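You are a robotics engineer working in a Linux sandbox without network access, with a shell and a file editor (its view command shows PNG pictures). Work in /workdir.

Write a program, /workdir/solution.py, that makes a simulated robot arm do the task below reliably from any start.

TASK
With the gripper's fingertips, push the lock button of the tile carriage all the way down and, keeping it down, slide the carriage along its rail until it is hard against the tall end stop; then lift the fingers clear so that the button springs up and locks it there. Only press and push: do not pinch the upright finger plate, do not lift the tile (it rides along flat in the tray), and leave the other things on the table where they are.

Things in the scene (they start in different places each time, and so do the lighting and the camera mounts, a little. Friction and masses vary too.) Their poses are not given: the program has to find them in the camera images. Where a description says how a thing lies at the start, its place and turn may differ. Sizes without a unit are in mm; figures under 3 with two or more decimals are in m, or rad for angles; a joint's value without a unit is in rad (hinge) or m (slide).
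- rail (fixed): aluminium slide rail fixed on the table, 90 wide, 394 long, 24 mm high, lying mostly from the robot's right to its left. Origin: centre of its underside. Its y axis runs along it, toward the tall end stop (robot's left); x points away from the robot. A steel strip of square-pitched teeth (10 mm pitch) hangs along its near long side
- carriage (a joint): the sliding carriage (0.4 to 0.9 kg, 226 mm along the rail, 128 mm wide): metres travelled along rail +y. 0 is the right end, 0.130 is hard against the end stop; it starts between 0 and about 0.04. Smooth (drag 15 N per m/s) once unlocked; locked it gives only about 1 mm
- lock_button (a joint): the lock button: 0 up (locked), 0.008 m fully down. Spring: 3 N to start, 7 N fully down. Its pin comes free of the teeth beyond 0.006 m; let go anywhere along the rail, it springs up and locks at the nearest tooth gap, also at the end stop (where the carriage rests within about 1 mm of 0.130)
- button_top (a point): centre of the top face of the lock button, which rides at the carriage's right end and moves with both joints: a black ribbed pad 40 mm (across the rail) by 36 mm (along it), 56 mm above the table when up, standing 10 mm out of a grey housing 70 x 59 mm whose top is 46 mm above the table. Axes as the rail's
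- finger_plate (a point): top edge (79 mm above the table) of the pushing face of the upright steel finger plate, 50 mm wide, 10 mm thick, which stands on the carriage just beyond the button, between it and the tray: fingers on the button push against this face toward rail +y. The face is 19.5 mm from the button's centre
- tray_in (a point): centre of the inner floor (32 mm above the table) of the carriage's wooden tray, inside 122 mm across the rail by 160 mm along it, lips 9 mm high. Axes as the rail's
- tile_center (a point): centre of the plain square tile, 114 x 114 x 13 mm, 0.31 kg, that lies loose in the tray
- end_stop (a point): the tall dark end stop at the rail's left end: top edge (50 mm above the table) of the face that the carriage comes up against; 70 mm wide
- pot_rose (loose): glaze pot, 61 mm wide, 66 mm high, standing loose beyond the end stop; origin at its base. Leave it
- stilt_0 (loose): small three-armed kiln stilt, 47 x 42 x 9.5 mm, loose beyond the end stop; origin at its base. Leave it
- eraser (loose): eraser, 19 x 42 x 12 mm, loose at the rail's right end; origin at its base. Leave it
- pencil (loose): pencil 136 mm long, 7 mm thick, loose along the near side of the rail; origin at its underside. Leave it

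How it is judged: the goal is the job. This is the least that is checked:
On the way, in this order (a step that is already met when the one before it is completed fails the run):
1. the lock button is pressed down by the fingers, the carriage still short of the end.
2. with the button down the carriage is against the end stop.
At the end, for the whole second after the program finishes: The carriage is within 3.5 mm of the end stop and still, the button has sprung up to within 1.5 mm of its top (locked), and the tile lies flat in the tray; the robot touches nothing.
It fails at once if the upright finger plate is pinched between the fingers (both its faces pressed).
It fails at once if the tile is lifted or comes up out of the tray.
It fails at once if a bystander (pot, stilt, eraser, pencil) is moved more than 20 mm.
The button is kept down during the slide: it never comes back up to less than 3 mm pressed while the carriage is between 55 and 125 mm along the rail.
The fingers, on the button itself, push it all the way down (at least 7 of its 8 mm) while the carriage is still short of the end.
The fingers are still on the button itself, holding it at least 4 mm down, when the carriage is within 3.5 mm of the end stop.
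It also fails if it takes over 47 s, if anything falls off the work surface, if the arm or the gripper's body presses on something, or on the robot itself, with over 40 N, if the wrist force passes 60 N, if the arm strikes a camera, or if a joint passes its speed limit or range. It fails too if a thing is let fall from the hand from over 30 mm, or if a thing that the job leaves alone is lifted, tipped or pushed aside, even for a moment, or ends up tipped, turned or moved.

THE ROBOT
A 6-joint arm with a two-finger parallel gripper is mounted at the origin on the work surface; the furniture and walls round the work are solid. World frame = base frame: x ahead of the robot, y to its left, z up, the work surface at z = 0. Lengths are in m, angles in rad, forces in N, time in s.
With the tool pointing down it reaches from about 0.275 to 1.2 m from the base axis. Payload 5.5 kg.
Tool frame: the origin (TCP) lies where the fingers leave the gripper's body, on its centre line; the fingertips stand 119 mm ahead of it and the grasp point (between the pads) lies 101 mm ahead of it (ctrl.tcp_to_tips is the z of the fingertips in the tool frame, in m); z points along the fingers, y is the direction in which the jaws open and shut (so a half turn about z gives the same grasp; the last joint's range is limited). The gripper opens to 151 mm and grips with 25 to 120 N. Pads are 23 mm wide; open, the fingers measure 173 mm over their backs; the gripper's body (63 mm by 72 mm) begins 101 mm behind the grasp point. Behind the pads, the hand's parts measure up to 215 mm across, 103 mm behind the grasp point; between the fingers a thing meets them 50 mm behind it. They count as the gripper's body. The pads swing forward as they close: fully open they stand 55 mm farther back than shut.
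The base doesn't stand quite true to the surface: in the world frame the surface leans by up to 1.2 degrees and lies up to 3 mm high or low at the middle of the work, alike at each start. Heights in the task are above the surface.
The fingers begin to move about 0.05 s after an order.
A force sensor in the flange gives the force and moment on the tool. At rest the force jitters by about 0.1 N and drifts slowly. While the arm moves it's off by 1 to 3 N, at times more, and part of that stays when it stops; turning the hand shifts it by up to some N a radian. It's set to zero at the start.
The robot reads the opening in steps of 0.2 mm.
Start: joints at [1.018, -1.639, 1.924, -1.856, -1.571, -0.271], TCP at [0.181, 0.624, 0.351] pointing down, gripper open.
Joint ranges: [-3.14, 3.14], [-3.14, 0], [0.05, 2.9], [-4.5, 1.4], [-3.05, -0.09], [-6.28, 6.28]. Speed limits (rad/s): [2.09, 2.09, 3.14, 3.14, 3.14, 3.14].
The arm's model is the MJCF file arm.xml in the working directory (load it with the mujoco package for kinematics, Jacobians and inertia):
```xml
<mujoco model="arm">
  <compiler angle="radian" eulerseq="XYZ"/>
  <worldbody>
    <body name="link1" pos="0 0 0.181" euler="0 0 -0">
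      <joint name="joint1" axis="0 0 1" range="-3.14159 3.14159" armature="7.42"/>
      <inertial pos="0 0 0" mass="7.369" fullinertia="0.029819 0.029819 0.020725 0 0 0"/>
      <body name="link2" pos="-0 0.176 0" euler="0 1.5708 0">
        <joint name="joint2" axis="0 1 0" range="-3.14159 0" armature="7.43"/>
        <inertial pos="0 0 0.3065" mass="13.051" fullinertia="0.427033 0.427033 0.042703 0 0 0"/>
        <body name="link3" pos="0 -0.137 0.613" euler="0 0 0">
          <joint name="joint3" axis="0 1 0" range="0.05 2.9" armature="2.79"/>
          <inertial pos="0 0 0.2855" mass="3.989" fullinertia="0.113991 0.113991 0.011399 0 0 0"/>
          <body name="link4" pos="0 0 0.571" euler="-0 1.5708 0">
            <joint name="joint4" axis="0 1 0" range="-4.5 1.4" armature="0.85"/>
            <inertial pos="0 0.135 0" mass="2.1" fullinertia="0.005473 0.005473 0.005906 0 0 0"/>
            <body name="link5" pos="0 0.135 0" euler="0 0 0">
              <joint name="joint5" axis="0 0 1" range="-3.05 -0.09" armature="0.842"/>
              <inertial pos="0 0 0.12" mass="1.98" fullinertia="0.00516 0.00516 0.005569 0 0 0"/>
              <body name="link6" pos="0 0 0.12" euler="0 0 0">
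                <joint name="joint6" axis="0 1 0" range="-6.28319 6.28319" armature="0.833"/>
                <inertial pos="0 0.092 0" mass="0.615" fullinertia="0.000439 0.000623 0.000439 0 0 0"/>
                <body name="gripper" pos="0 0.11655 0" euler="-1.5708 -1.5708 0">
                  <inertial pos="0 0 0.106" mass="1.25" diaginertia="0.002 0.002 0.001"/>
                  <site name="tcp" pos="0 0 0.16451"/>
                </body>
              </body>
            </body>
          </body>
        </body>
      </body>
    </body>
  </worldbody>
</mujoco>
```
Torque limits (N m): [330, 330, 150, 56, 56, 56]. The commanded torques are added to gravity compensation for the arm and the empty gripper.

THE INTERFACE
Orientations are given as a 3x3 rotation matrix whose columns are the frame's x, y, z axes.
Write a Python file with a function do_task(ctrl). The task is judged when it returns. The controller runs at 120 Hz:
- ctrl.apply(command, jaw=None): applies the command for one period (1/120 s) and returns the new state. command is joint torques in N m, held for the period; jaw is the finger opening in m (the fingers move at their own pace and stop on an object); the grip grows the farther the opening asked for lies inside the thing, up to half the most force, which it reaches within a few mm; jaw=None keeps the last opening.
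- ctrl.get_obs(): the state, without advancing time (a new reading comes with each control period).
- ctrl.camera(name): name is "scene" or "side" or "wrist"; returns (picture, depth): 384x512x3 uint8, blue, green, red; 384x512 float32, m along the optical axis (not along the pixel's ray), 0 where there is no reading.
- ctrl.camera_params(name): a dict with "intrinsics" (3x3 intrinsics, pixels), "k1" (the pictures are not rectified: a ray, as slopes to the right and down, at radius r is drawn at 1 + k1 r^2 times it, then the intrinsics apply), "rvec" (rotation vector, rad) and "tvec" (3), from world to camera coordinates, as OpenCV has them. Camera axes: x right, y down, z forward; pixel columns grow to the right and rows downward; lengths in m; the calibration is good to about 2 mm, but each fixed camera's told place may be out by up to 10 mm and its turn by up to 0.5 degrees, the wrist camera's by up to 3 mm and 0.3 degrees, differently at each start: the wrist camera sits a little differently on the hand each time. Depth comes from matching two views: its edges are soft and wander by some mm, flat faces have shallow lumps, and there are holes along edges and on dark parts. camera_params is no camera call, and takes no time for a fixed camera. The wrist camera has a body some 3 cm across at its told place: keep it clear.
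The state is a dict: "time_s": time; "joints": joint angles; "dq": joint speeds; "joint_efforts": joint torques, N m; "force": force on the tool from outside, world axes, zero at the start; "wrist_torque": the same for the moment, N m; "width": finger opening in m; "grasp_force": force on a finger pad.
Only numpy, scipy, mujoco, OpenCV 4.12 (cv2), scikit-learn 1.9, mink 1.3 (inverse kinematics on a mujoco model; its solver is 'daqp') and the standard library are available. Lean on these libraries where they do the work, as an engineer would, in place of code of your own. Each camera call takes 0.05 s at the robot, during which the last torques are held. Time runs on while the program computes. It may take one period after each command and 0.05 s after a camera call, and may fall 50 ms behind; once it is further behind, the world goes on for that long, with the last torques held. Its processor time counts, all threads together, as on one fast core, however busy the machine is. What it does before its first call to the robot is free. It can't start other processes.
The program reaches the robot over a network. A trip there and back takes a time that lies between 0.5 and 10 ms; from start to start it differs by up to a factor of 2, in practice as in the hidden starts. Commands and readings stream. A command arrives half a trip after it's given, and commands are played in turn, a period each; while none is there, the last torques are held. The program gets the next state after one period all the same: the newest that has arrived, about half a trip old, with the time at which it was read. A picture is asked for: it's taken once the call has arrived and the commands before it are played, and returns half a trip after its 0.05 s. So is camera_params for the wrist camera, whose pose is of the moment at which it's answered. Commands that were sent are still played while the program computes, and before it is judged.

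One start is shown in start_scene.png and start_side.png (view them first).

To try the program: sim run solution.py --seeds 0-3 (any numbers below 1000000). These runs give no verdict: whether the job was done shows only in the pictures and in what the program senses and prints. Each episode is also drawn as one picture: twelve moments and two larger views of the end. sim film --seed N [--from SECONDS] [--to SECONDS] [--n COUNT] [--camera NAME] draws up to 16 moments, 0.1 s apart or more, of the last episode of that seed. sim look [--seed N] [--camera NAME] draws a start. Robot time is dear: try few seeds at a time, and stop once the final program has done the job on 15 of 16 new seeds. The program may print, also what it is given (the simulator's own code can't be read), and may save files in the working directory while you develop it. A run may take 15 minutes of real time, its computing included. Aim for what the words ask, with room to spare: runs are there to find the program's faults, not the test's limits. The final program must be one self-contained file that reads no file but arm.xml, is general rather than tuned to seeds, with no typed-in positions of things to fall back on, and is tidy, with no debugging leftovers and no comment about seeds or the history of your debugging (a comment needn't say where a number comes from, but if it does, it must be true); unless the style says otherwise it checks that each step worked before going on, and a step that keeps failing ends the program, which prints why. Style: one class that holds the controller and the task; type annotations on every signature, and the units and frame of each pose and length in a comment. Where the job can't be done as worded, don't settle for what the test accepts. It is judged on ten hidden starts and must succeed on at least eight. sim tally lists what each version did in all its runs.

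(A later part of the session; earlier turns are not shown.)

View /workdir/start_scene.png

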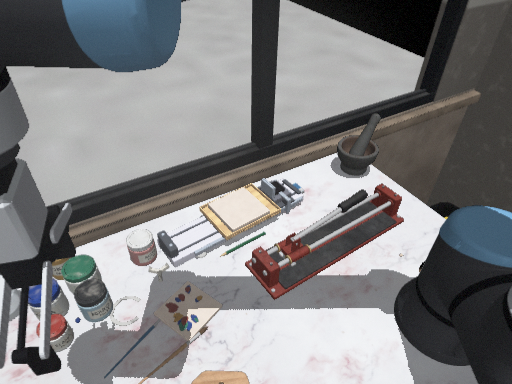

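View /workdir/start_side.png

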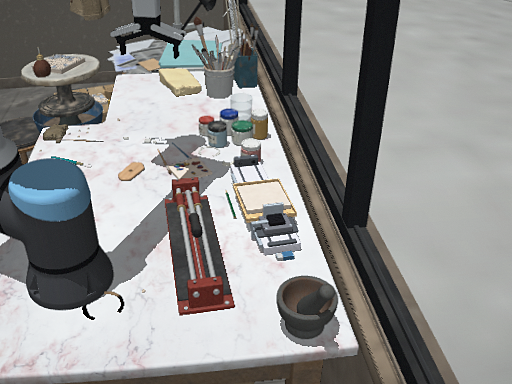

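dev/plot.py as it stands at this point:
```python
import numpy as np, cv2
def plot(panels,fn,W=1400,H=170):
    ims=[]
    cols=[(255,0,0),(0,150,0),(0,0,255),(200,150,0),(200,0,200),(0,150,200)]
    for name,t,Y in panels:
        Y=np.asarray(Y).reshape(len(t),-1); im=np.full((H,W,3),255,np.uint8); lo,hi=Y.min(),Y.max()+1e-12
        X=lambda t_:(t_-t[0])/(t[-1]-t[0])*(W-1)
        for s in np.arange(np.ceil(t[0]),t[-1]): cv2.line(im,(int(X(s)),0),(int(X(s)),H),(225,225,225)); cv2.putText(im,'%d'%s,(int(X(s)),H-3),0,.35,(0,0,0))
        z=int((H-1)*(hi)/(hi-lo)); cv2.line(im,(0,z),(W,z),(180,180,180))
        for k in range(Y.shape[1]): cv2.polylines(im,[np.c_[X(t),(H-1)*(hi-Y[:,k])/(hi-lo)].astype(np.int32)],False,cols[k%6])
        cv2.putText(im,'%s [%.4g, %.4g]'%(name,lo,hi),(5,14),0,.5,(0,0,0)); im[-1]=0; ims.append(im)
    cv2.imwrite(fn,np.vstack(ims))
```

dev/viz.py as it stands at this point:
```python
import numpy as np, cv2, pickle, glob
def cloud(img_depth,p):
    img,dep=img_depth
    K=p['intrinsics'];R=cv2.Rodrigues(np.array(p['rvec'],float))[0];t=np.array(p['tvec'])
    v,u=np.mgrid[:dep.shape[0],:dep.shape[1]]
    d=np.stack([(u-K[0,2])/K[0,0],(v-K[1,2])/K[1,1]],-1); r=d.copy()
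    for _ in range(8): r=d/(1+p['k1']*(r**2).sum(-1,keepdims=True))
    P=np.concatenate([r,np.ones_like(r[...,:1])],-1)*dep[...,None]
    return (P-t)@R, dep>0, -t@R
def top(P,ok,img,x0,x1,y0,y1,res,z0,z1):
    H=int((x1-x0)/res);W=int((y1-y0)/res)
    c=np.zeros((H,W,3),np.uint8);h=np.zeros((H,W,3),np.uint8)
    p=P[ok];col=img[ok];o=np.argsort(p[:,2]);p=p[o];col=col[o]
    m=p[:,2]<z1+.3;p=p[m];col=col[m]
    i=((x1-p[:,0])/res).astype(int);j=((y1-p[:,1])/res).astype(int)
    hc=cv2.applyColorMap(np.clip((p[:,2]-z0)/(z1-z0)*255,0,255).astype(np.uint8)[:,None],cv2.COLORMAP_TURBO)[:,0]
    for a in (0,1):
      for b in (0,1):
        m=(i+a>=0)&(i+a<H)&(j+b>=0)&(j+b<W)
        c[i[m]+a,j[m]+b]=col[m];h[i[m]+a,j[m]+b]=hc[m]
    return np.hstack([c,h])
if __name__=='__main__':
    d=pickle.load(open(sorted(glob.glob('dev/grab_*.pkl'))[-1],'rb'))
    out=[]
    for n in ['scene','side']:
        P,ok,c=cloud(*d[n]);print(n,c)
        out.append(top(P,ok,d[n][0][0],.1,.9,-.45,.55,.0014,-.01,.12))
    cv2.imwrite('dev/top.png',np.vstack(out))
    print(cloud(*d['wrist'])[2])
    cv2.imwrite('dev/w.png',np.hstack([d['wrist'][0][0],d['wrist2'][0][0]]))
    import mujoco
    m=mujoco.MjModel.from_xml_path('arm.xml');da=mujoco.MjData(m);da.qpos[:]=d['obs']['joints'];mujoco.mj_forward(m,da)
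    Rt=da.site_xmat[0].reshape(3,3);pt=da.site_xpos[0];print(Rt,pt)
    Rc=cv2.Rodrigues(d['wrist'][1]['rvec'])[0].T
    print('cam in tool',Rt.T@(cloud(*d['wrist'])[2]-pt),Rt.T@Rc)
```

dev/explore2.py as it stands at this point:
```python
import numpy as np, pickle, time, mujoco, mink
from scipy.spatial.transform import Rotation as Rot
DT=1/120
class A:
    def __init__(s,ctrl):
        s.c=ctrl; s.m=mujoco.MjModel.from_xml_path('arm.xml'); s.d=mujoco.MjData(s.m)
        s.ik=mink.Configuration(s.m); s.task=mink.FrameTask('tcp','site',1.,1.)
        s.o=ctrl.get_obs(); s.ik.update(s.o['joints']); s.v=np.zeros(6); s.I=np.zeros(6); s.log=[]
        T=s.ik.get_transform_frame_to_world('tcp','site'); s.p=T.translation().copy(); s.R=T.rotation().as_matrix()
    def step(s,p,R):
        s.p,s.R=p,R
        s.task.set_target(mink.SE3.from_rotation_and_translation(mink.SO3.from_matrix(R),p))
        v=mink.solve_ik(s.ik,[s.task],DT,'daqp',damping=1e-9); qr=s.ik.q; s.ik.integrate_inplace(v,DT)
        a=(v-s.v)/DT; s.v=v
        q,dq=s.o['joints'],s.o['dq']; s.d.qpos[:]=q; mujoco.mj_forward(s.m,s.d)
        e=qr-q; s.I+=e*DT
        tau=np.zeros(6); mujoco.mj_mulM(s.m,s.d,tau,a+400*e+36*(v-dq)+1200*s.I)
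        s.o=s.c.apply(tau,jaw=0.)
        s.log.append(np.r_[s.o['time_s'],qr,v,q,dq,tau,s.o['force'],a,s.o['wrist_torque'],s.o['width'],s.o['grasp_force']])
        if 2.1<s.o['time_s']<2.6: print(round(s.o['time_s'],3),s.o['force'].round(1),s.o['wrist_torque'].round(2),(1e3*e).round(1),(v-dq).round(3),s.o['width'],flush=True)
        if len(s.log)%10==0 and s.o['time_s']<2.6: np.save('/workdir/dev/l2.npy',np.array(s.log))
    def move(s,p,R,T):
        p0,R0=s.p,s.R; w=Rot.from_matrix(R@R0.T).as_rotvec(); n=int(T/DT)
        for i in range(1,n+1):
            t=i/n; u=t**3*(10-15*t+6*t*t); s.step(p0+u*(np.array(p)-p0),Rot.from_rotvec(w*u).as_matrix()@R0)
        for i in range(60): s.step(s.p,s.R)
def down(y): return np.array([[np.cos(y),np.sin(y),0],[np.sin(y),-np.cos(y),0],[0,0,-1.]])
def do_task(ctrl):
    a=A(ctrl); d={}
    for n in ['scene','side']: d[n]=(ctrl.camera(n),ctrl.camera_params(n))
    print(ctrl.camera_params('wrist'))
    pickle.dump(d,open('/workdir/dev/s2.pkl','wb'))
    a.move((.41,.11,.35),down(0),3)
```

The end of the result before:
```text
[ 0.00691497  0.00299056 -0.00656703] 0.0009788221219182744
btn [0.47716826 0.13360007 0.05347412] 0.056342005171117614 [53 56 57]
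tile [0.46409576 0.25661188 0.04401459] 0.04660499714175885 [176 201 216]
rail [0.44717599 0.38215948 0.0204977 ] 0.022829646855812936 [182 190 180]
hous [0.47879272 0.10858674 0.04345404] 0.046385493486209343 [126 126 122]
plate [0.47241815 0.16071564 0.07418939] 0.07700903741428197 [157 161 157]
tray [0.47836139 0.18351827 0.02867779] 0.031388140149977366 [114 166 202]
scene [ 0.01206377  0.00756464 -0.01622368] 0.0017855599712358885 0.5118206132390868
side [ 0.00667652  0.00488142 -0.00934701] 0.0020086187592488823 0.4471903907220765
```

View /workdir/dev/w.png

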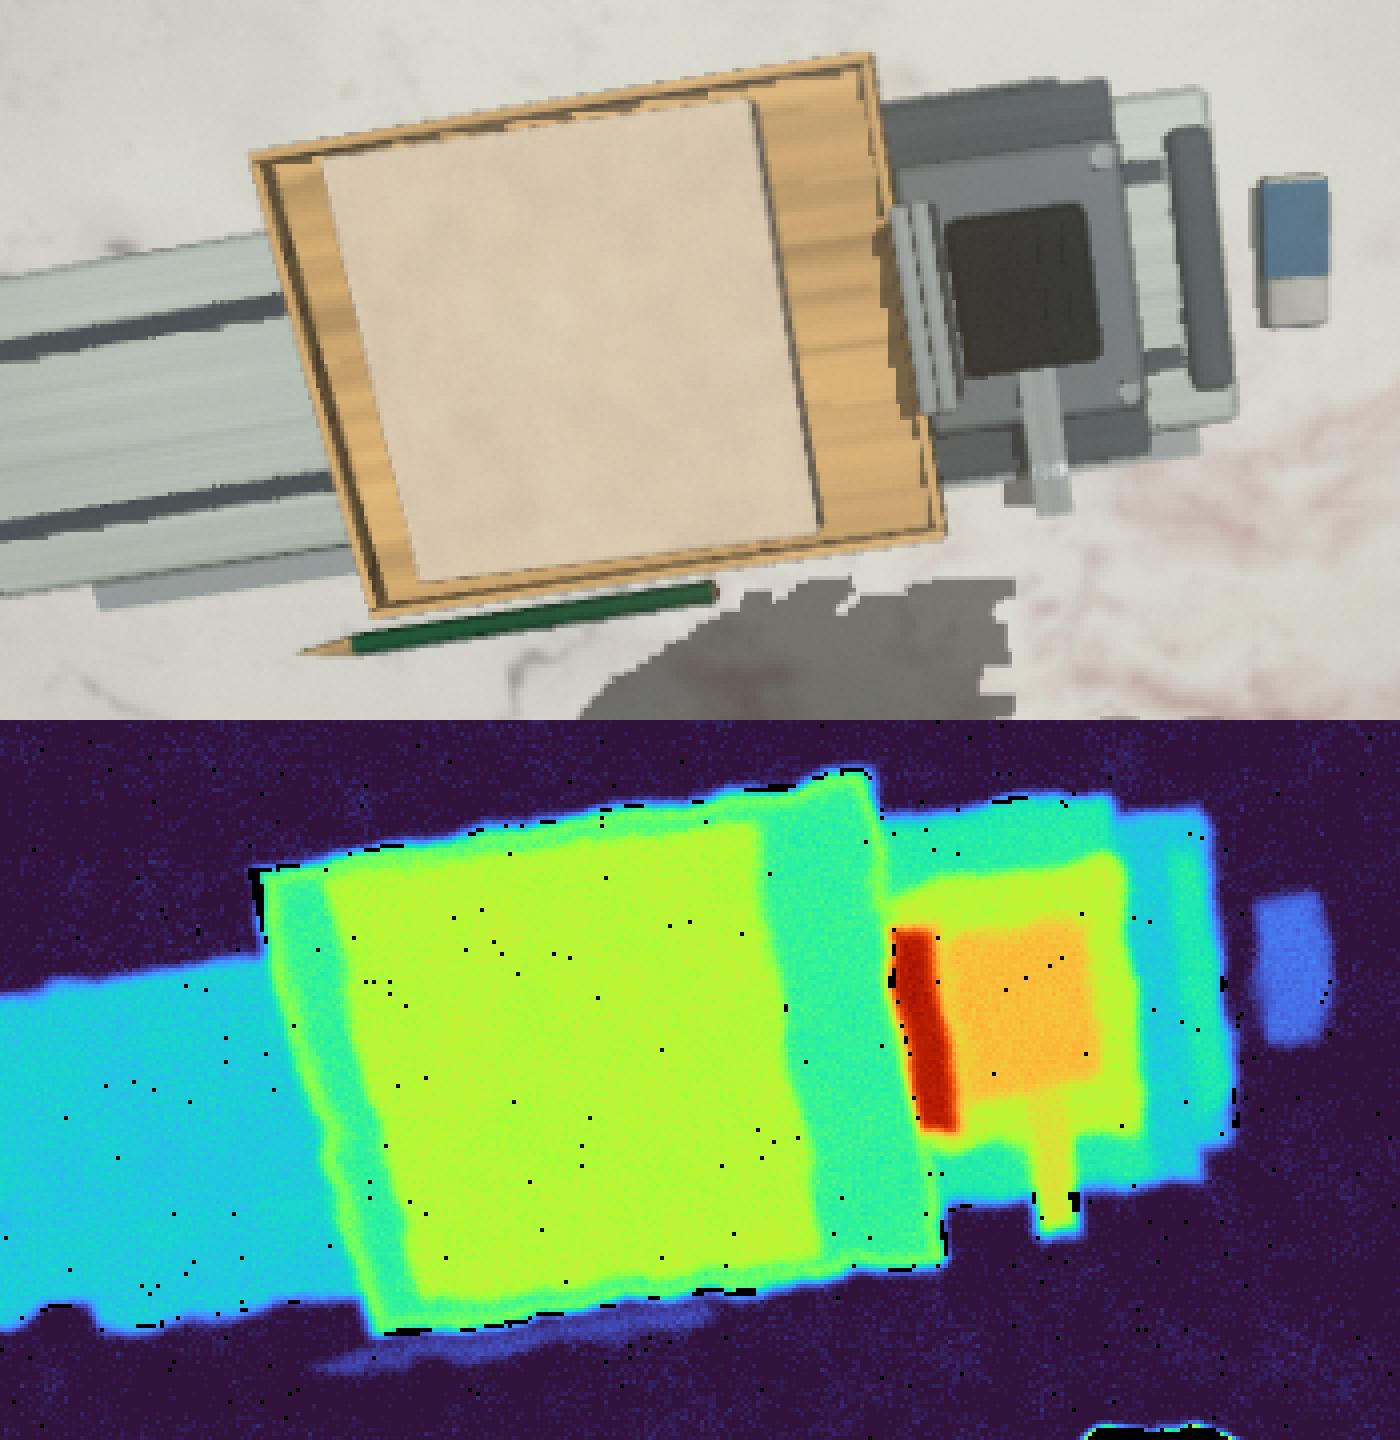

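```bash
cd /workdir; python - <<'E'
import sys; sys.path.insert(0,'dev')
from viz import *
import mujoco
d=pickle.load(open(sorted(glob.glob('dev/ex_*'))[0],'rb'))
m=mujoco.MjModel.from_xml_path('arm.xml');da=mujoco.MjData(m)
for n in 'AB':
    da.qpos[:]=d[n+'o']['joints'];mujoco.mj_forward(m,da);Rt=da.site_xmat[0].reshape(3,3);pt=da.site_xpos[0]
    P,ok,c=cloud(*d[n]); T=(P[ok]-pt)@Rt*1e3; print(n,(c-pt)@Rt)
    T=T[(abs(T[:,0])<40)&(abs(T[:,1])<60)]
    for z in range(124,40,-5):
        s=T[(T[:,2]<z)&(T[:,2]>=z-5)]
        if len(s)>5: print(z,len(s),'x',np.percentile(s[:,0],[5,50,95]).round(1),'y',np.percentile(s[:,1],[2,98]).round(1))
cv2.imwrite('dev/w.png',cv2.resize(np.clip((d['A'][0][0][170:300,220:390]/255.)**.45*255,0,255).astype(np.uint8),None,fx=6,fy=6))
E
```

View /workdir/dev/w.png

```text
A [ 0.08407463 -0.02153653 -0.10497387]
124 26 x [-19.9   7.6   8.6] y [-42.9  21.9]
119 27 x [-0.4  8.8 10.2] y [-12.1  15.5]
114 64 x [-27.4   9.7  11.3] y [-12.9  15.6]
109 100 x [ 0.5 10.3 11.5] y [-30.4  17.2]
104 117 x [-7.9 10.5 11.7] y [-30.6  27.7]
99 129 x [-22.1  10.5  11.8] y [-28.6  27.7]
94 146 x [-1.1 10.6 11.8] y [-12.4  25.4]
89 164 x [-3.6 10.5 11.7] y [-31.2  26.2]
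84 436 x [-11.2   5.3  11. ] y [-14.4  12.9]
79 640 x [-8.5  5.5 11.5] y [-15.7  16.4]
74 300 x [-9.6  3.9 13.5] y [-26.6  20.7]
69 363 x [-11.1   3.6  13.1] y [-26.2  27.9]
64 334 x [-11.6  11.3  17.8] y [-33.7  31.2]
59 358 x [-11.7  12.1  19.7] y [-32.8  28.4]
54 553 x [-11.3  14.   20.2] y [-33.9  28.5]
49 590 x [-11.   18.2  20.1] y [-32.7  29.8]
44 606 x [-11.2  18.5  20.2] y [-32.7  30.2]
B [ 0.08403408 -0.02161164 -0.10490261]
124 25 x [-6.8  7.1  8.4] y [-12.  22.]
119 32 x [-4.7  7.6  9.7] y [-19.9  25.1]
114 61 x [-7.3  9.1 11. ] y [-34.8  27.6]
109 92 x [-25.6   9.8  11.4] y [-12.4  29.1]
104 122 x [-1.3  9.9 11.5] y [-20.2  22.9]
99 117 x [ 3.8 10.1 11.7] y [-17.5  13.8]
94 144 x [-15.7  10.4  11.7] y [-13.4  15.8]
89 155 x [-14.6  10.2  11.3] y [-13.5  27.1]
84 411 x [-10.4   6.9  11. ] y [-18.5  13.3]
79 639 x [-9.   5.5 11.2] y [-19.2  12.8]
74 342 x [-8.8  4.2 12.7] y [-23.3  27. ]
69 293 x [-11.6  10.6  15.9] y [-33.8  28.6]
64 299 x [-11.6  11.8  17.3] y [-33.  31.]
59 346 x [-12.2  11.9  19.8] y [-33.6  32.4]
54 535 x [-11.7  14.3  20.3] y [-34.9  28.7]
49 570 x [-11.   18.3  20.2] y [-33.   30.3]
44 603 x [-11.   18.8  20.2] y [-33.1  30.5]
```

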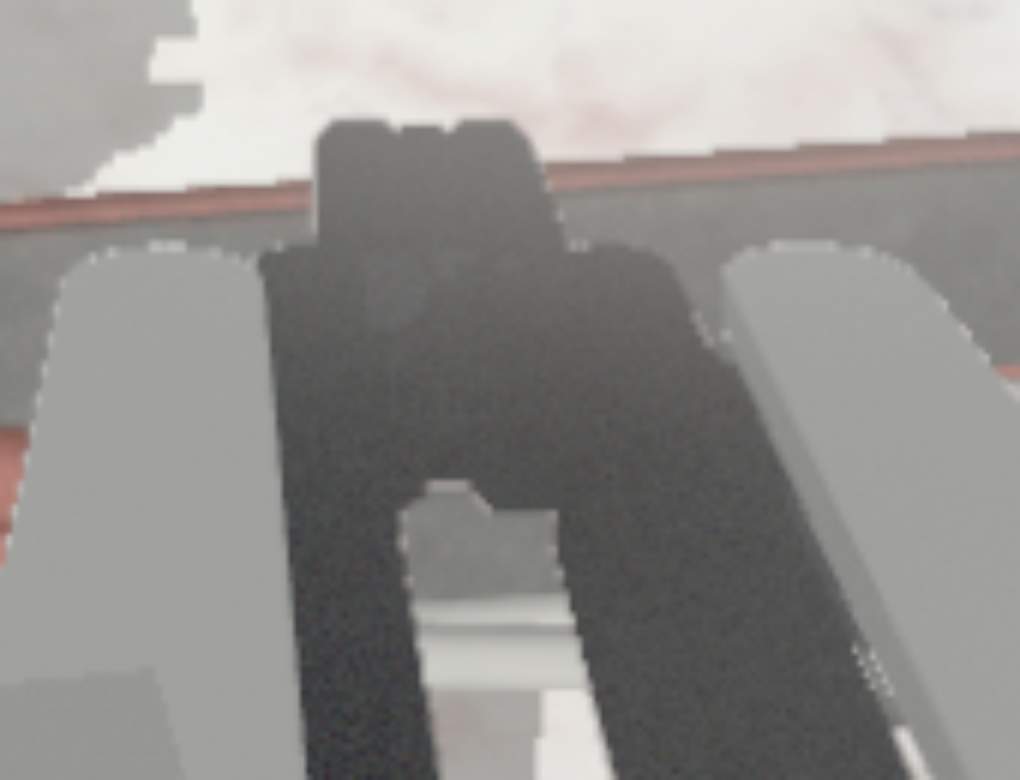

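```bash
cd /workdir; python - <<'E'
import numpy as np,pickle,glob,mujoco
print(mujoco.__version__, hasattr(mujoco,'mj_jacDot'))
L=pickle.load(open(sorted(glob.glob('dev/ex_*'))[0],'rb'))['log']
m=mujoco.MjModel.from_xml_path('arm.xml');m.opt.gravity[:]=0;d=mujoco.MjData(m);R=[];A=[]
for r in L:
    d.qpos[:]=r[13:19];d.qvel[:]=r[7:13];d.qacc[:]=r[34:40];mujoco.mj_inverse(m,d);R.append(r[25:31]-d.qfrc_inverse);A.append(d.qfrc_inverse.copy())
R=np.array(R);A=np.array(A)
for j in range(6):
    v=L[:,7+j];X=np.c_[np.ones(len(v)),v,np.tanh(v/.005),A[:,j]];print(j,np.linalg.lstsq(X,R[:,j],rcond=None)[0].round(3))
d.qpos[:]=L[-1,13:19];mujoco.mj_forward(m,d);J=np.zeros((6,6));mujoco.mj_jac(m,d,J[:3],J[3:],d.site_xpos[0]-[0,0,.119],7)
M=np.zeros((6,6))
for i in range(6): mujoco.mj_mulM(m,d,M[i],np.eye(6)[i])
print(np.diag(M),1/np.diag(J@np.linalg.inv(M)@J.T)); print((J@np.linalg.inv(M)@J.T)[:,:3].round(3))
E
```

```text
3.10.0 True
0 [ 2.000e-03  4.953e+00  1.400e-02 -7.000e-03]
1 [ 3.000e-03  4.732e+00  0.000e+00 -8.000e-03]
2 [ 0.009  1.694  0.013 -0.013]
3 [-0.     0.587 -0.    -0.023]
4 [-0.0000000e+00  1.0719741e+04 -5.3654000e+01 -2.3000000e-02]
5 [ 0.001  0.543  0.002 -0.017]
[ 9.32739602 11.62159053  5.93483674  0.98555587  0.91712399  0.834623  ] [ 5.08002778  5.26770253 11.72206366  0.91479342  0.89662359  0.76533198]
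[[ 0.197 -0.005  0.091]
 [-0.005  0.19  -0.003]
 [ 0.091 -0.003  0.085]
 [ 0.002  0.43  -0.006]
 [-0.441 -0.    -0.199]
 [-0.012  0.041  0.   ]]
```

```bash
cd /workdir; cat > solution.py <<'E'
"""Press the tile carriage's lock button, slide the carriage to the end stop, let it lock.

The fingers stay shut, jaws across the rail, so their tips stand on the button while their
flat side bears on the finger plate. The fixed cameras find the carriage roughly, the wrist
camera finds it precisely and checks the result, and the contacts are force controlled.

Units are m, rad, N and s. Poses are 4x4 matrices. Frames:
  world     the robot's base frame.
  table     z = 0 is the work surface, x and y are nearly the world's.
  carriage  origin on the table under the button's centre, y along the rail toward the end
            stop, x away from the robot, z up. Its axes are also called the rail axes.
"""
from collections import deque
from typing import Any

import cv2
import mujoco
import numpy as np
from scipy.optimize import least_squares
from scipy.spatial.transform import Rotation
from scipy.special import expit
from sklearn.linear_model import RANSACRegressor

DT = 1 / 120  # s, control period
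TIME_LIMIT = 47.0  # s
ATTEMPT_TIME = 21.0  # s, enough for one attempt and the look after it

# Servo gains, per unit of inertia. The speed error is averaged over three periods: with the
# network's delay, unfiltered damping excites a vibration of the arm near 30 Hz.
STIFFNESS = 120.0  # 1/s^2
DAMPING = 20.0  # 1/s
MAX_LAG = 0.020  # m, tip behind its goal: the hand is blocked
CONTACT_LAG = 0.0015  # m, tip behind its goal in a slow approach: the hand is touching

# Geometry, m, carriage frame.
BUTTON_TOP = 0.056
BUTTON_STROKE = 0.008
PLATE_FACE_Y = 0.0195
PLATE_TOP = 0.079
FRONT_Y = 0.1965  # the end of the carriage that meets the stop
TILE_TOP = 0.045
FULL_TRAVEL = 0.130
# The carriage from above, as blocks (half width in x, least y, greatest y, top z).
BLOCKS = (
    (0.045, -1.0, 1.0, 0.024),  # rail
    (0.052, -0.0295, 0.0295, 0.032),  # base
    (0.064, 0.0295, FRONT_Y, 0.040),  # tray, between its floor and the tile's top
    (0.035, -0.0295, 0.0295, 0.046),  # housing
    (0.020, -0.018, 0.018, BUTTON_TOP),  # button
    (0.025, PLATE_FACE_Y, 0.0295, PLATE_TOP),  # finger plate
)
MODEL_HALF_WIDTH = 0.085  # the blocks are compared with a scan this far to either side
PAD_HALF_WIDTH = 0.0115  # m, along tool x
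OVERVIEW_CAMERA = np.array([0.036, 0.14, 0.48])  # m, carriage frame: sees the whole rail

# Tool orientations in the rail axes, both pointing down.
TOOL_LOOKING = np.array([[1.0, 0, 0], [0, -1, 0], [0, 0, -1]])  # picture's width along the rail
TOOL_PUSHING = np.array([[0.0, -1, 0], [-1, 0, 0], [0, 0, -1]])  # jaws across the rail

# Forces, N.
PRESS_FORCE = 13.0  # on the button, whose spring takes 7 N
SEAT_FORCE = 8.0  # against the end stop
TOUCH_FORCE = 2.5  # to rest against a surface


class CarriageTask:
    """Holds the robot's controller and carries out the task with it."""

    def __init__(self, ctrl: Any) -> None:
        self.model = mujoco.MjModel.from_xml_path("arm.xml")
        self.model.opt.gravity[:] = 0  # the robot compensates for gravity itself
        self.data = mujoco.MjData(self.model)
        self.ctrl = ctrl
        self.obs = ctrl.get_obs()
        self.hand = self.tip_pose()  # measured fingertip pose, world, m
        self.goal = self.hand.copy()  # wanted fingertip pose, world, m
        self.twist = np.zeros(6)  # goal's velocity, world, m/s and rad/s
        self.speed_errors = deque([np.zeros(6)] * 3, maxlen=3)  # world, m/s and rad/s
        self.push = np.zeros(3)  # force the tips exert, rail axes, N
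        self.yielding = np.zeros(3, bool)  # rail axes under force instead of position control
        self.forces = deque([self.obs["force"]], maxlen=24)  # latest readings, world, N
        self.force_zero = np.zeros(3)  # the reading without contact, world, N
        self.carriage = np.eye(4)  # carriage pose as last seen, world, m
        self.stop = np.zeros(3)  # foot of the end stop's face, world, m
        self.overview = np.eye(4)  # fingertip pose for looking at the rail, world, m

    # ---------------------------------------------------------------- helpers

    @staticmethod
    def require(condition: bool, reason: str) -> None:
        if not condition:
            raise RuntimeError(reason)

    @staticmethod
    def pose(rotation: np.ndarray, position: np.ndarray) -> np.ndarray:
        """A pose from a 3x3 rotation and a position (m), both in the same parent frame."""
        return np.block([[rotation, np.reshape(position, (3, 1))], [np.zeros(3), 1.0]])

    @classmethod
    def planar_pose(cls, x: float, y: float, yaw: float) -> np.ndarray:
        """A pose at x, y (m) and yaw (rad) on the z = 0 plane of its parent frame."""
        return cls.pose(Rotation.from_euler("z", yaw).as_matrix(), np.array([x, y, 0.0]))

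    @staticmethod
    def into(frame: np.ndarray, points: np.ndarray) -> np.ndarray:
        """Points (m) given in the parent of the pose `frame`, expressed in `frame`."""
        return (points - frame[:3, 3]) @ frame[:3, :3]

    @staticmethod
    def offset(start: np.ndarray, end: np.ndarray) -> np.ndarray:
        """Shift (m) and rotation vector (rad), world, from one world pose to another."""
        turn = Rotation.from_matrix(end[:3, :3] @ start[:3, :3].T).as_rotvec()
        return np.concatenate([end[:3, 3] - start[:3, 3], turn])

    # ---------------------------------------------------------------- motion

    def tip_pose(self) -> np.ndarray:
        """Set the arm's model to the latest reading; returns the fingertip pose, world, m."""
        self.data.qpos[:] = self.obs["joints"]
        self.data.qvel[:] = self.obs["dq"]
        mujoco.mj_forward(self.model, self.data)
        tcp = self.data.site("tcp")
        rotation = tcp.xmat.reshape(3, 3)
        return self.pose(rotation, tcp.xpos + self.ctrl.tcp_to_tips * rotation[:, 2])

    def tip(self) -> np.ndarray:
        """Fingertip position, carriage frame, m."""
        return self.into(self.carriage, self.hand[:3, 3])

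    def lag(self) -> np.ndarray:
        """How far the fingertips are behind their goal, rail axes, m."""
        return self.into(self.carriage, self.goal[:3, 3]) - self.tip()

    def exerted_force(self) -> np.ndarray:
        """Force the tips exerted over the last 0.2 s by the wrist sensor, rail axes, N."""
        return (self.force_zero - np.mean(self.forces, axis=0)) @ self.carriage[:3, :3]

    def tick(self, twist: np.ndarray) -> None:
        """One period of hybrid control; the goal moves at `twist` (world, m/s and rad/s)."""
        jacobian, jacobian_rate = np.zeros((2, 6, 6))
        point, body = self.hand[:3, 3].copy(), self.model.body("gripper").id
        mujoco.mj_jac(self.model, self.data, jacobian[:3], jacobian[3:], point, body)
        mujoco.mj_jacDot(self.model, self.data, jacobian_rate[:3], jacobian_rate[3:], point, body)
        axes, dq = self.carriage[:3, :3], self.obs["dq"]

        self.goal[:3, 3] -= axes @ (self.lag() * self.yielding)
        self.speed_errors.append(twist - jacobian @ dq)
        acceleration = ((twist - self.twist) / DT
                        + STIFFNESS * self.offset(self.hand, self.goal)
                        + DAMPING * np.mean(self.speed_errors, axis=0))
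        torque = np.zeros(6)
        mujoco.mj_mulM(self.model, self.data, torque,
                       np.linalg.solve(jacobian, acceleration - jacobian_rate @ dq))
        self.command(torque + self.data.qfrc_bias + jacobian[:3].T @ axes @ self.push)

        self.twist = twist
        self.goal[:3, 3] += twist[:3] * DT
        self.goal[:3, :3] = Rotation.from_rotvec(twist[3:] * DT).as_matrix() @ self.goal[:3, :3]

    def command(self, torque: np.ndarray) -> None:
        """Apply joint torques (N m) for one period, fingers shut, and take in the reading."""
        self.obs = self.ctrl.apply(torque, jaw=0.0)
        self.forces.append(self.obs["force"])
        self.hand = self.tip_pose()

    def hold(self, duration: float) -> None:
        """Bring the goal smoothly to rest and keep it there for `duration` (s)."""
        for _ in range(round(duration / DT)):
            self.tick(0.8 * self.twist)

    def tare(self) -> None:
        """Stand still, touching nothing, and zero the force sensor."""
        self.hold(0.35)
        self.force_zero = np.mean(self.forces, axis=0)

    def move(self, target: np.ndarray, duration: float, push: np.ndarray | None = None) -> None:
        """Go straight to a fingertip pose (world, m), blending to `push` (rail axes, N)."""
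        offset = self.offset(self.goal, target)
        push_change = np.zeros(3) if push is None else push - self.push
        phase = np.linspace(0, 1, round(duration / DT) + 1)
        for step in np.diff(phase**3 * (10 - 15 * phase + 6 * phase**2)):
            self.push = self.push + step * push_change
            self.tick(step * offset / DT)
            self.require(np.linalg.norm(self.lag()) < MAX_LAG, "the hand is blocked")

    def shift(self, by: tuple[float, float, float], duration: float,
              push: np.ndarray | None = None) -> None:
        """Move the fingertips `by` (rail axes, m), blending to `push` (rail axes, N)."""
        target = self.goal.copy()
        target[:3, 3] += self.carriage[:3, :3] @ by
        self.move(target, duration, push)

    def lean(self, axis: int, force: float, duration: float) -> None:
        """Put one rail axis under force control and blend the tips' force to `force` (N)."""
        self.yielding[axis] = True
        push = self.push.copy()
        push[axis] = force
        self.move(self.goal, duration, push)

    def touch(self, axis: int, speed: float, reach: float, what: str) -> None:
        """Creep along a rail axis at `speed` (m/s), at most `reach` (m), and rest on `what`."""
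        sign = np.sign(speed)
        twist = np.concatenate([speed * self.carriage[:3, axis], np.zeros(3)])
        start = self.tip()[axis]
        while sign * self.lag()[axis] < CONTACT_LAG:
            self.require(abs(self.tip()[axis] - start) < reach, f"the fingers missed the {what}")
            self.tick(0.8 * self.twist + 0.2 * twist)
        self.push[axis] = sign * TOUCH_FORCE
        self.yielding[axis] = True
        self.hold(0.4)

    # ---------------------------------------------------------------- perception

    def camera_pose(self, params: dict[str, Any]) -> np.ndarray:
        """A camera's pose, world, m."""
        rotation = Rotation.from_rotvec(np.array(params["rvec"])).as_matrix()
        return np.linalg.inv(self.pose(rotation, params["tvec"]))

    def scan(self, name: str) -> tuple[np.ndarray, np.ndarray]:
        """A camera's depth points and its own position, world, m. The arm must be at rest."""
        self.command(np.zeros(6))  # this torque is held while the picture is worked on
        _, depth = self.ctrl.camera(name)
        params = self.ctrl.camera_params(name)
        rows, columns = np.nonzero(depth > 0)
        self.require(len(rows) > 1000, f"the {name} camera gives no depth")
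        pixels = np.column_stack([columns, rows]).astype(float)[:, None]
        slopes = cv2.undistortPoints(pixels, params["intrinsics"],
                                     np.array([params["k1"], 0, 0, 0]))[:, 0]
        points = np.column_stack([slopes, np.ones(len(rows))]) * depth[rows, columns, None]
        camera = self.camera_pose(params)
        return points @ camera[:3, :3].T + camera[:3, 3], camera[:3, 3]

    def fit_table(self, points: np.ndarray) -> np.ndarray:
        """The table's pose (world, m) from a scan's points (world, m)."""
        low = points[(np.abs(points[:, 2]) < 0.04) & (np.hypot(*points[:, :2].T) < 1.2)][::20]
        self.require(len(low) > 100, "the table is not in view")
        plane = RANSACRegressor(residual_threshold=0.003, min_samples=3, stop_probability=0.99999,
                                random_state=0).fit(low[:, :2], low[:, 2]).estimator_
        tilt, _ = Rotation.align_vectors([np.append(-plane.coef_, 1.0)], [[0.0, 0.0, 1.0]])
        return self.pose(tilt.as_matrix(), np.array([0.0, 0.0, plane.intercept_]))

    @staticmethod
    def model_heights(points: np.ndarray, eye: np.ndarray, blur: float) -> np.ndarray:
        """Heights (m) at which the rays from `eye` through `points` (carriage frame, m) meet
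        the tops of the blocks, whose edges are softened over `blur` (m)."""
        slopes = (eye[:2] - points[:, :2]) / (eye[2] - points[:, 2:])
        heights = np.zeros(len(points))
        for half_width, y_min, y_max, top in BLOCKS:
            x, y = (points[:, :2] + slopes * (top - points[:, 2:])).T
            inside = np.minimum(half_width - np.abs(x), np.minimum(y - y_min, y_max - y))
            heights += expit(inside / blur) * (top - heights)
        return heights

    def survey(self) -> None:
        """Find the carriage roughly, matching the blocks to the fixed cameras' height maps."""
        cell = 0.005  # m
        corner, shape = np.array([0.0, -1.0]), (240, 400)  # table frame: m, and cells in x, y
        levels = np.array([0.0, 0.024, 0.043, 0.070])  # m above the table
        level_edges = [-0.008, 0.010, 0.031, 0.055, 0.090]  # m above the table
        seen = np.zeros((*shape, len(levels)), np.float32)
        for name in ("scene", "side"):
            points, _ = self.scan(name)
            points = self.into(self.fit_table(points), points)
            counts, _ = np.histogramdd(points, [corner[0] + cell * np.arange(shape[0] + 1),
                                                corner[1] + cell * np.arange(shape[1] + 1),
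                                                level_edges])
            seen += counts > 0
        seen /= np.maximum(seen.sum(axis=2, keepdims=True), 1)

        radius = 36  # cells
        centre = np.array([0.0, 0.12, 0.0])  # middle of the template, carriage frame, m
        grid = cell * np.mgrid[-radius:radius + 1, -radius:radius + 1, 0:1].reshape(3, -1).T
        best_score = 0.0
        for yaw in np.radians(np.arange(-40, 41, 4)):
            turn = self.planar_pose(0.0, 0.0, yaw)
            local = self.into(turn, grid) + centre
            heights = self.model_heights(local, np.array([0.0, 0.0, 100.0]), 1e-4)
            used = np.all(np.abs(local - centre)[:, :2] < [MODEL_HALF_WIDTH, 0.16], axis=1)
            template = np.eye(len(levels))[np.abs(heights[:, None] - levels).argmin(axis=1)]
            template = (template * used[:, None] / used.sum()).astype(np.float32)
            scores = cv2.matchTemplate(seen, template.reshape(2 * radius + 1, 2 * radius + 1, -1),
                                       cv2.TM_CCORR)
            if scores.max() > best_score:
                best_score = scores.max()
                index = np.array(np.unravel_index(scores.argmax(), scores.shape))
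                x, y = corner + cell * (index + radius + 0.5) - (turn[:3, :3] @ centre)[:2]
                self.carriage = self.planar_pose(x, y, yaw)
        print(f"survey: match {best_score:.2f}")
        self.require(best_score > 0.45, "the fixed cameras do not show the carriage")

    def fit_carriage(self, guess: np.ndarray, gap: float) -> np.ndarray:
        """Refine the carriage pose `guess` (world, m) with the wrist camera; it stands at least
        `gap` (m) from the stop. Returns the scan's points, carriage frame, m."""
        points, eye = self.scan("wrist")
        table = self.fit_table(points)
        x, y, _ = self.into(table, guess[:3, 3])
        frame = table @ self.planar_pose(x, y, np.arctan2(guess[1, 0], guess[0, 0]))
        for blur in (0.005, 0.0012):  # m
            local, local_eye = self.into(frame, points[::5]), self.into(frame, eye)
            local = local[(np.abs(local[:, 0]) < MODEL_HALF_WIDTH) & (local[:, 2] < 0.1)
                          & (local[:, 1] > -0.04) & (local[:, 1] < FRONT_Y + gap)]
            self.require(len(local) > 1000, "the carriage is out of the wrist camera's view")

            def misfit(change: np.ndarray) -> np.ndarray:
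                """Height errors (m) with the frame changed by x, y (m) and yaw (rad)."""
                trial = self.planar_pose(*change)
                return local[:, 2] - self.model_heights(
                    self.into(trial, local), self.into(trial, local_eye), blur)

            fit = least_squares(misfit, np.zeros(3), x_scale=[0.01, 0.01, 0.05], loss="soft_l1",
                                f_scale=0.004, ftol=1e-4, max_nfev=30)
            frame = frame @ self.planar_pose(*fit.x)
        agreement = np.mean(np.abs(fit.fun) < 0.010)
        print(f"look: button at {frame[:2, 3].round(4)} m, "
              f"yaw {np.arctan2(frame[1, 0], frame[0, 0]):.3f} rad, agreement {agreement:.2f}")
        self.require(agreement > 0.85, "the wrist camera's view does not match the carriage")
        self.carriage = frame
        return self.into(frame, points)

    @classmethod
    def height_of(cls, points: np.ndarray, half_width: float, y_min: float, y_max: float) -> float:
        """Median height of a patch of the scan `points`; all in the carriage frame, m."""
        x, y, z = points.T
        patch = z[(np.abs(x) < half_width) & (y > y_min) & (y < y_max)]
        cls.require(len(patch) > 20, "part of the carriage is hidden from the wrist camera")
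        return float(np.median(patch))

    def find_stop(self, points: np.ndarray) -> None:
        """Find the end stop's face in the scan `points` (carriage frame, m)."""
        x, y, z = points.T
        ahead = (np.abs(x) < 0.028) & (y > FRONT_Y + 0.03) & (y < FRONT_Y + FULL_TRAVEL + 0.015)
        face = y[ahead & (z > 0.031) & (z < 0.044)]
        self.require(len(face) > 30, "the end stop is not in view")
        face_y = np.median(face[face < np.percentile(face, 10) + 0.008])
        self.stop = self.carriage[:3, 3] + face_y * self.carriage[:3, 1]

    def gap(self) -> float:
        """Distance (m) along the rail from the carriage, as last seen, to the end stop."""
        return self.into(self.carriage, self.stop)[1] - FRONT_Y

    # ---------------------------------------------------------------- the task's steps

    def locate(self) -> None:
        """Find the carriage and the end stop, leaving the hand at the overview pose."""
        camera = self.into(self.hand, self.camera_pose(self.ctrl.camera_params("wrist"))[:3, 3])
        tip_pose = self.pose(TOOL_LOOKING, OVERVIEW_CAMERA - TOOL_LOOKING @ camera)  # carriage, m
        duration = 3.0  # s
        for tries_left in (2, 1, 0):
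            try:
                if not self.overview[:3, 3].any():
                    self.survey()
                self.overview = self.carriage @ tip_pose
                self.move(self.overview, duration)
                self.hold(0.4)
                self.find_stop(self.fit_carriage(self.carriage, gap=0.07))
                return
            except RuntimeError as error:
                self.require(tries_left > 0, str(error))
                print(f"looking again: {error}")

    def approach(self) -> None:
        """Bring the fingertips just above the button, with their side at the finger plate."""
        above = self.pose(TOOL_PUSHING, np.array([0.0, -0.003, PLATE_TOP + 0.015]))  # carriage, m
        self.move(self.carriage @ above, 2.2)
        self.shift((0.0, 0.0, BUTTON_TOP + 0.008 - above[2, 3]), 0.9)
        self.tare()
        self.touch(1, 0.015, 0.020, "finger plate")
        error = self.tip()[1] + PAD_HALF_WIDTH - PLATE_FACE_Y  # m, along the rail
        print(f"plate: met {1e3 * error:+.1f} mm from where it was seen")
        self.require(abs(error) < 0.008, "the finger plate is not where it was seen")
        self.yielding[1] = False
        self.shift((0.0, -0.0003, 0.0), 0.3, push=np.zeros(3))

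    def press(self) -> None:
        """Push the button all the way down, and leave it held there."""
        self.touch(2, -0.012, 0.018, "button")
        top = self.tip()[2]  # m, carriage frame
        self.require(abs(top - BUTTON_TOP) < 0.007, "the button is not at the height it was seen")
        self.lean(2, -PRESS_FORCE, 1.0)
        self.hold(0.5)
        stroke, force = top - self.tip()[2], -self.exerted_force()[2]  # m, N
        print(f"press: {1e3 * stroke:.1f} mm with {force:.1f} N")
        self.require(stroke > BUTTON_STROKE - 0.001 and force > 8.0,
                     "the button did not go all the way down")

    def slide(self) -> float:
        """Push the carriage hard against the stop; returns its travel along the rail, m."""
        start = self.tip()  # m, carriage frame
        self.shift((0.0, max(self.gap() - 0.006, 0.0), 0.0), 3.5)
        self.lean(1, TOUCH_FORCE, 0.3)
        self.hold(0.4)
        self.lean(1, SEAT_FORCE, 0.5)
        self.hold(0.2)
        seated = self.tip()[1]  # m, carriage frame
        self.hold(0.3)
        travel, force = self.tip() - start, self.exerted_force()  # m and N, rail axes
        print(f"slide: {1e3 * travel[1]:.1f} mm of {1e3 * self.gap():.1f} mm seen, "
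              f"{force[1]:.1f} N on the stop, {-force[2]:.1f} N on the button")
        self.require(abs(self.tip()[1] - seated) < 0.0005 and force[1] > SEAT_FORCE / 2,
                     "the carriage is not hard against anything")
        self.require(travel[1] > self.gap() - 0.006, "the carriage stuck short of the end stop")
        return travel[1]

    def release(self) -> None:
        """Let the button up while still leaning lightly on the plate, then lift clear."""
        light = np.array([0.0, min(self.push[1], TOUCH_FORCE), 0.0])  # N, rail axes
        self.goal[:3, 3] = self.hand[:3, 3]
        self.hold(0.1)
        self.move(self.goal, 0.3, push=light + [0.0, 0.0, self.push[2] * 0.7])
        self.yielding[2] = False
        self.shift((0.0, 0.0, BUTTON_STROKE + 0.006), 1.0, push=light)
        self.yielding[1] = False
        self.shift((0.0, -0.005, 0.0), 0.4, push=np.zeros(3))
        self.shift((0.0, 0.0, 0.05), 0.8)

    def inspect(self, travel: float) -> bool:
        """Look at the carriage, pushed `travel` (m) along the rail; True if the job is done."""
        self.move(self.overview, 2.2)
        self.hold(0.4)
        points = self.fit_carriage(self.carriage @ self.planar_pose(0.0, travel, 0.0), gap=0.0)
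        button = self.height_of(points, 0.012, -0.010, 0.006)  # m above the table
        tile = [self.height_of(points, 0.045, y, y + 0.02) for y in (0.085, 0.12)]  # likewise
        print(f"result: {1e3 * self.gap():.1f} mm from the stop, button top {1e3 * button:.1f} mm, "
              f"tile top {1e3 * tile[0]:.1f} and {1e3 * tile[1]:.1f} mm")
        self.require(np.allclose(tile, TILE_TOP, atol=0.004), "the tile is not flat in the tray")
        return self.gap() < 0.0035 and button > BUTTON_TOP - 0.003

    def attempt(self) -> bool:
        """Press, slide, let go and look; True if the carriage is locked at the end stop."""
        try:
            self.approach()
            self.press()
            travel = self.slide()
        except RuntimeError as error:
            print(f"attempt failed: {error}")
            travel = max(self.tip()[1] + PAD_HALF_WIDTH - PLATE_FACE_Y, 0.0)
        self.release()
        return self.inspect(travel)

    def run(self) -> None:
        try:
            self.locate()
            while not self.attempt():
                self.require(self.obs["time_s"] < TIME_LIMIT - ATTEMPT_TIME,
                             "the carriage is not locked at the stop, and there is no time left")
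            print(f"done at {self.obs['time_s']:.1f} s: the carriage is locked at the end stop")
        except RuntimeError as error:
            print(f"giving up: {error}")
        self.hold(0.3)
        self.command(np.zeros(6))


def do_task(ctrl: Any) -> None:
    CarriageTask(ctrl).run()
E
cat > dev/off.py <<'E'
import sys,time,pickle,glob; sys.path.insert(0,'.')
import numpy as np, cv2, solution as S
class C:
    tcp_to_tips=.1187
    def __init__(s,d): s.d=d
    def get_obs(s): return dict(joints=np.array([1.018,-1.639,1.924,-1.856,-1.571,-.271]),dq=np.zeros(6),force=np.zeros(3),time_s=0)
    def apply(s,*a,**k): return s.get_obs()
    def camera(s,n): return s.d[n][0]
    def camera_params(s,n): return s.d[n][1]
def draw(t,img,p):
    img=cv2.resize(img,None,fx=3,fy=3)
    for w,a,b,z in S.BLOCKS[1:]+((.035,t.gap()+S.FRONT_Y,t.gap()+S.FRONT_Y+.001,.05),(.045,-.04,.3,.024)):
        P=np.array([[-w,a,z,1],[w,a,z,1],[w,b,z,1],[-w,b,z,1]])@t.carriage.T
        u=cv2.projectPoints(P[:,:3].copy(),p['rvec'],p['tvec'],p['intrinsics'],np.array([p['k1'],0,0,0]))[0]
        cv2.polylines(img,[((u+.5)*3-.5).round().astype(np.int32)],True,(0,0,255))
    return img
if __name__=='__main__':
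  for f in glob.glob('dev/grab_*.pkl')+glob.glob('dev/ex_*.pkl')+['dev/s2.pkl']:
    d=pickle.load(open(f,'rb')); t=S.CarriageTask(C(d)); t0=time.process_time(); t.survey(); print(f,t.carriage[:2,3],np.arctan2(t.carriage[1,0],t.carriage[0,0]),time.process_time()-t0)
    if 'A' in d:
        d['wrist']=d['A']; g=t.carriage.copy()
        for dx in [(0,0,0),(.02,.02,.08),(-.02,.02,.08),(.02,-.02,-.08),(-.02,-.02,.08),(0,.035,0),(0,-.035,0),(0,0,0)]:
            t0=time.process_time(); P=t.fit_carriage(g@t.planar_pose(*dx),.07); print(time.process_time()-t0)
        cv2.imwrite('dev/w.png',draw(t,d['A'][0][0],d['A'][1])[:600])
E
python dev/off.py
```

View /workdir/dev/w.png

```text
survey: match 0.78
dev/grab_1799213598.pkl [0.44079923 0.00366783] -0.13962634015954636 1.5103176830000002
survey: match 0.77
dev/ex_1799213692.pkl [0.48920077 0.12866783] 0.13962634015954636 1.3896929059999996
look: button at [0.4769 0.1344] m, yaw 0.137 rad, agreement 0.97
0.45258128399999986
look: button at [0.4769 0.1344] m, yaw 0.137 rad, agreement 0.97
0.5274684760000001
look: button at [0.4769 0.1344] m, yaw 0.137 rad, agreement 0.97
0.5886269740000003
look: button at [0.4769 0.1344] m, yaw 0.137 rad, agreement 0.97
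0.5863954399999995
look: button at [0.4769 0.1344] m, yaw 0.137 rad, agreement 0.97
0.6150896120000002
look: button at [0.4769 0.1344] m, yaw 0.137 rad, agreement 0.97
0.610531655
look: button at [0.4769 0.1344] m, yaw 0.137 rad, agreement 0.97
0.5871814739999994
look: button at [0.4769 0.1344] m, yaw 0.137 rad, agreement 0.97
0.6156238849999998
survey: match 0.76
dev/s2.pkl [0.43579923 0.10366783] -0.13962634015954636 1.7480996389999994
```

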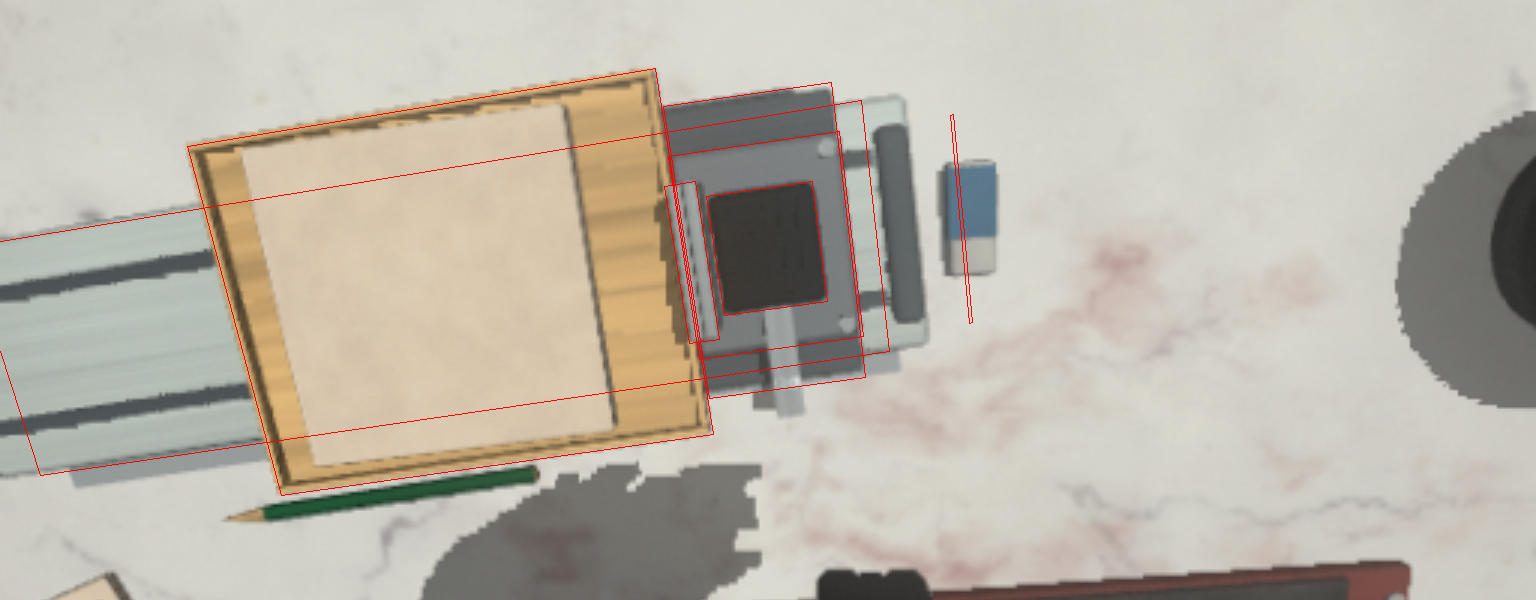

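```bash
cd /workdir; cat > dev/mk.sh <<'E'
# builds dev/logged.py = solution.py + recording
cat solution.py > dev/logged.py
cat >> dev/logged.py <<'P'

import pickle, time
class Logged(CarriageTask):
    def __init__(s,c):
        super().__init__(c); s.log=[]; s.pics=[]; s.c0=None
    def command(s,tq):
        super().command(tq)
        s.log.append(np.r_[s.obs['time_s'],s.hand[:3,3],s.offset(s.hand,s.goal),s.obs['force']-s.force_zero,s.push,s.obs['dq'],tq])
    def approach(s):
        if s.c0 is None: s.c0=s.carriage.copy()
        super().approach()
def do_task(ctrl):
    t=Logged(ctrl)
    try: t.run()
    finally:
        pics={n:(ctrl.camera(n),ctrl.camera_params(n)) for n in ['wrist']}
        pickle.dump(dict(log=np.array(t.log),c0=t.c0,c1=t.carriage,stop=t.stop,pics=pics),open('/workdir/dev/log_%d.pkl'%(time.time()*10),'wb'))
P
E
cat > dev/show.py <<'E'
import sys,glob,pickle; sys.path.insert(0,'dev')
from plot import *
d=pickle.load(open(sorted(glob.glob('dev/log_*'))[int(sys.argv[1])],'rb')); L=d['log']; C=d['c0']; R=C[:3,:3]
L=L[(L[:,0]>float(sys.argv[2]))&(L[:,0]<float(sys.argv[3]))]; t=L[:,0]; p=(L[:,1:4]-C[:3,3])@R*1e3
plot([('x',t,np.clip(p[:,0],-5,5)),('y',t,p[:,1]),('z',t,np.clip(p[:,2],40,66)),('lag',t,L[:,4:7]@R*1e3),('rot',t,L[:,7:10]@R),('F',t,np.clip(np.c_[-L[:,10:13]@R,L[:,13:16]],-25,25)),('dq',t,np.clip(L[:,16:22],-.15,.15)),('tau',t,L[:,22:28])],'dev/p.png',H=160)
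E
sh dev/mk.sh; sim run dev/logged.py --seeds 2; python dev/show.py -1 7 24
```

View /workdir/dev/p.png

```text
seed 2: ran (19.67 s, 0.68 s of it while the program computed)
  peaks (forces smoothed over 0.04 s; joint_speed as a share of its limit): {'wrist_N': 14.08, 'joint_speed': 0.33}
  printed:
    survey: match 0.78
    look: button at [0.43   0.0944] m, yaw -0.121 rad, agreement 0.97
    plate: met -0.2 mm from where it was seen
    press: 2.1 mm with 12.4 N
    attempt failed: the button did not go all the way down
    look: button at [0.4302 0.0956] m, yaw -0.121 rad, agreement 0.97
    result: 109.3 mm from the stop, button top 56.0 mm, tile top 380.8 and 386.8 mm
    giving up: the tile is not flat in the tray
seed 2 drawn, picture: /workdir/pics/film_5_2.png
1 run
```

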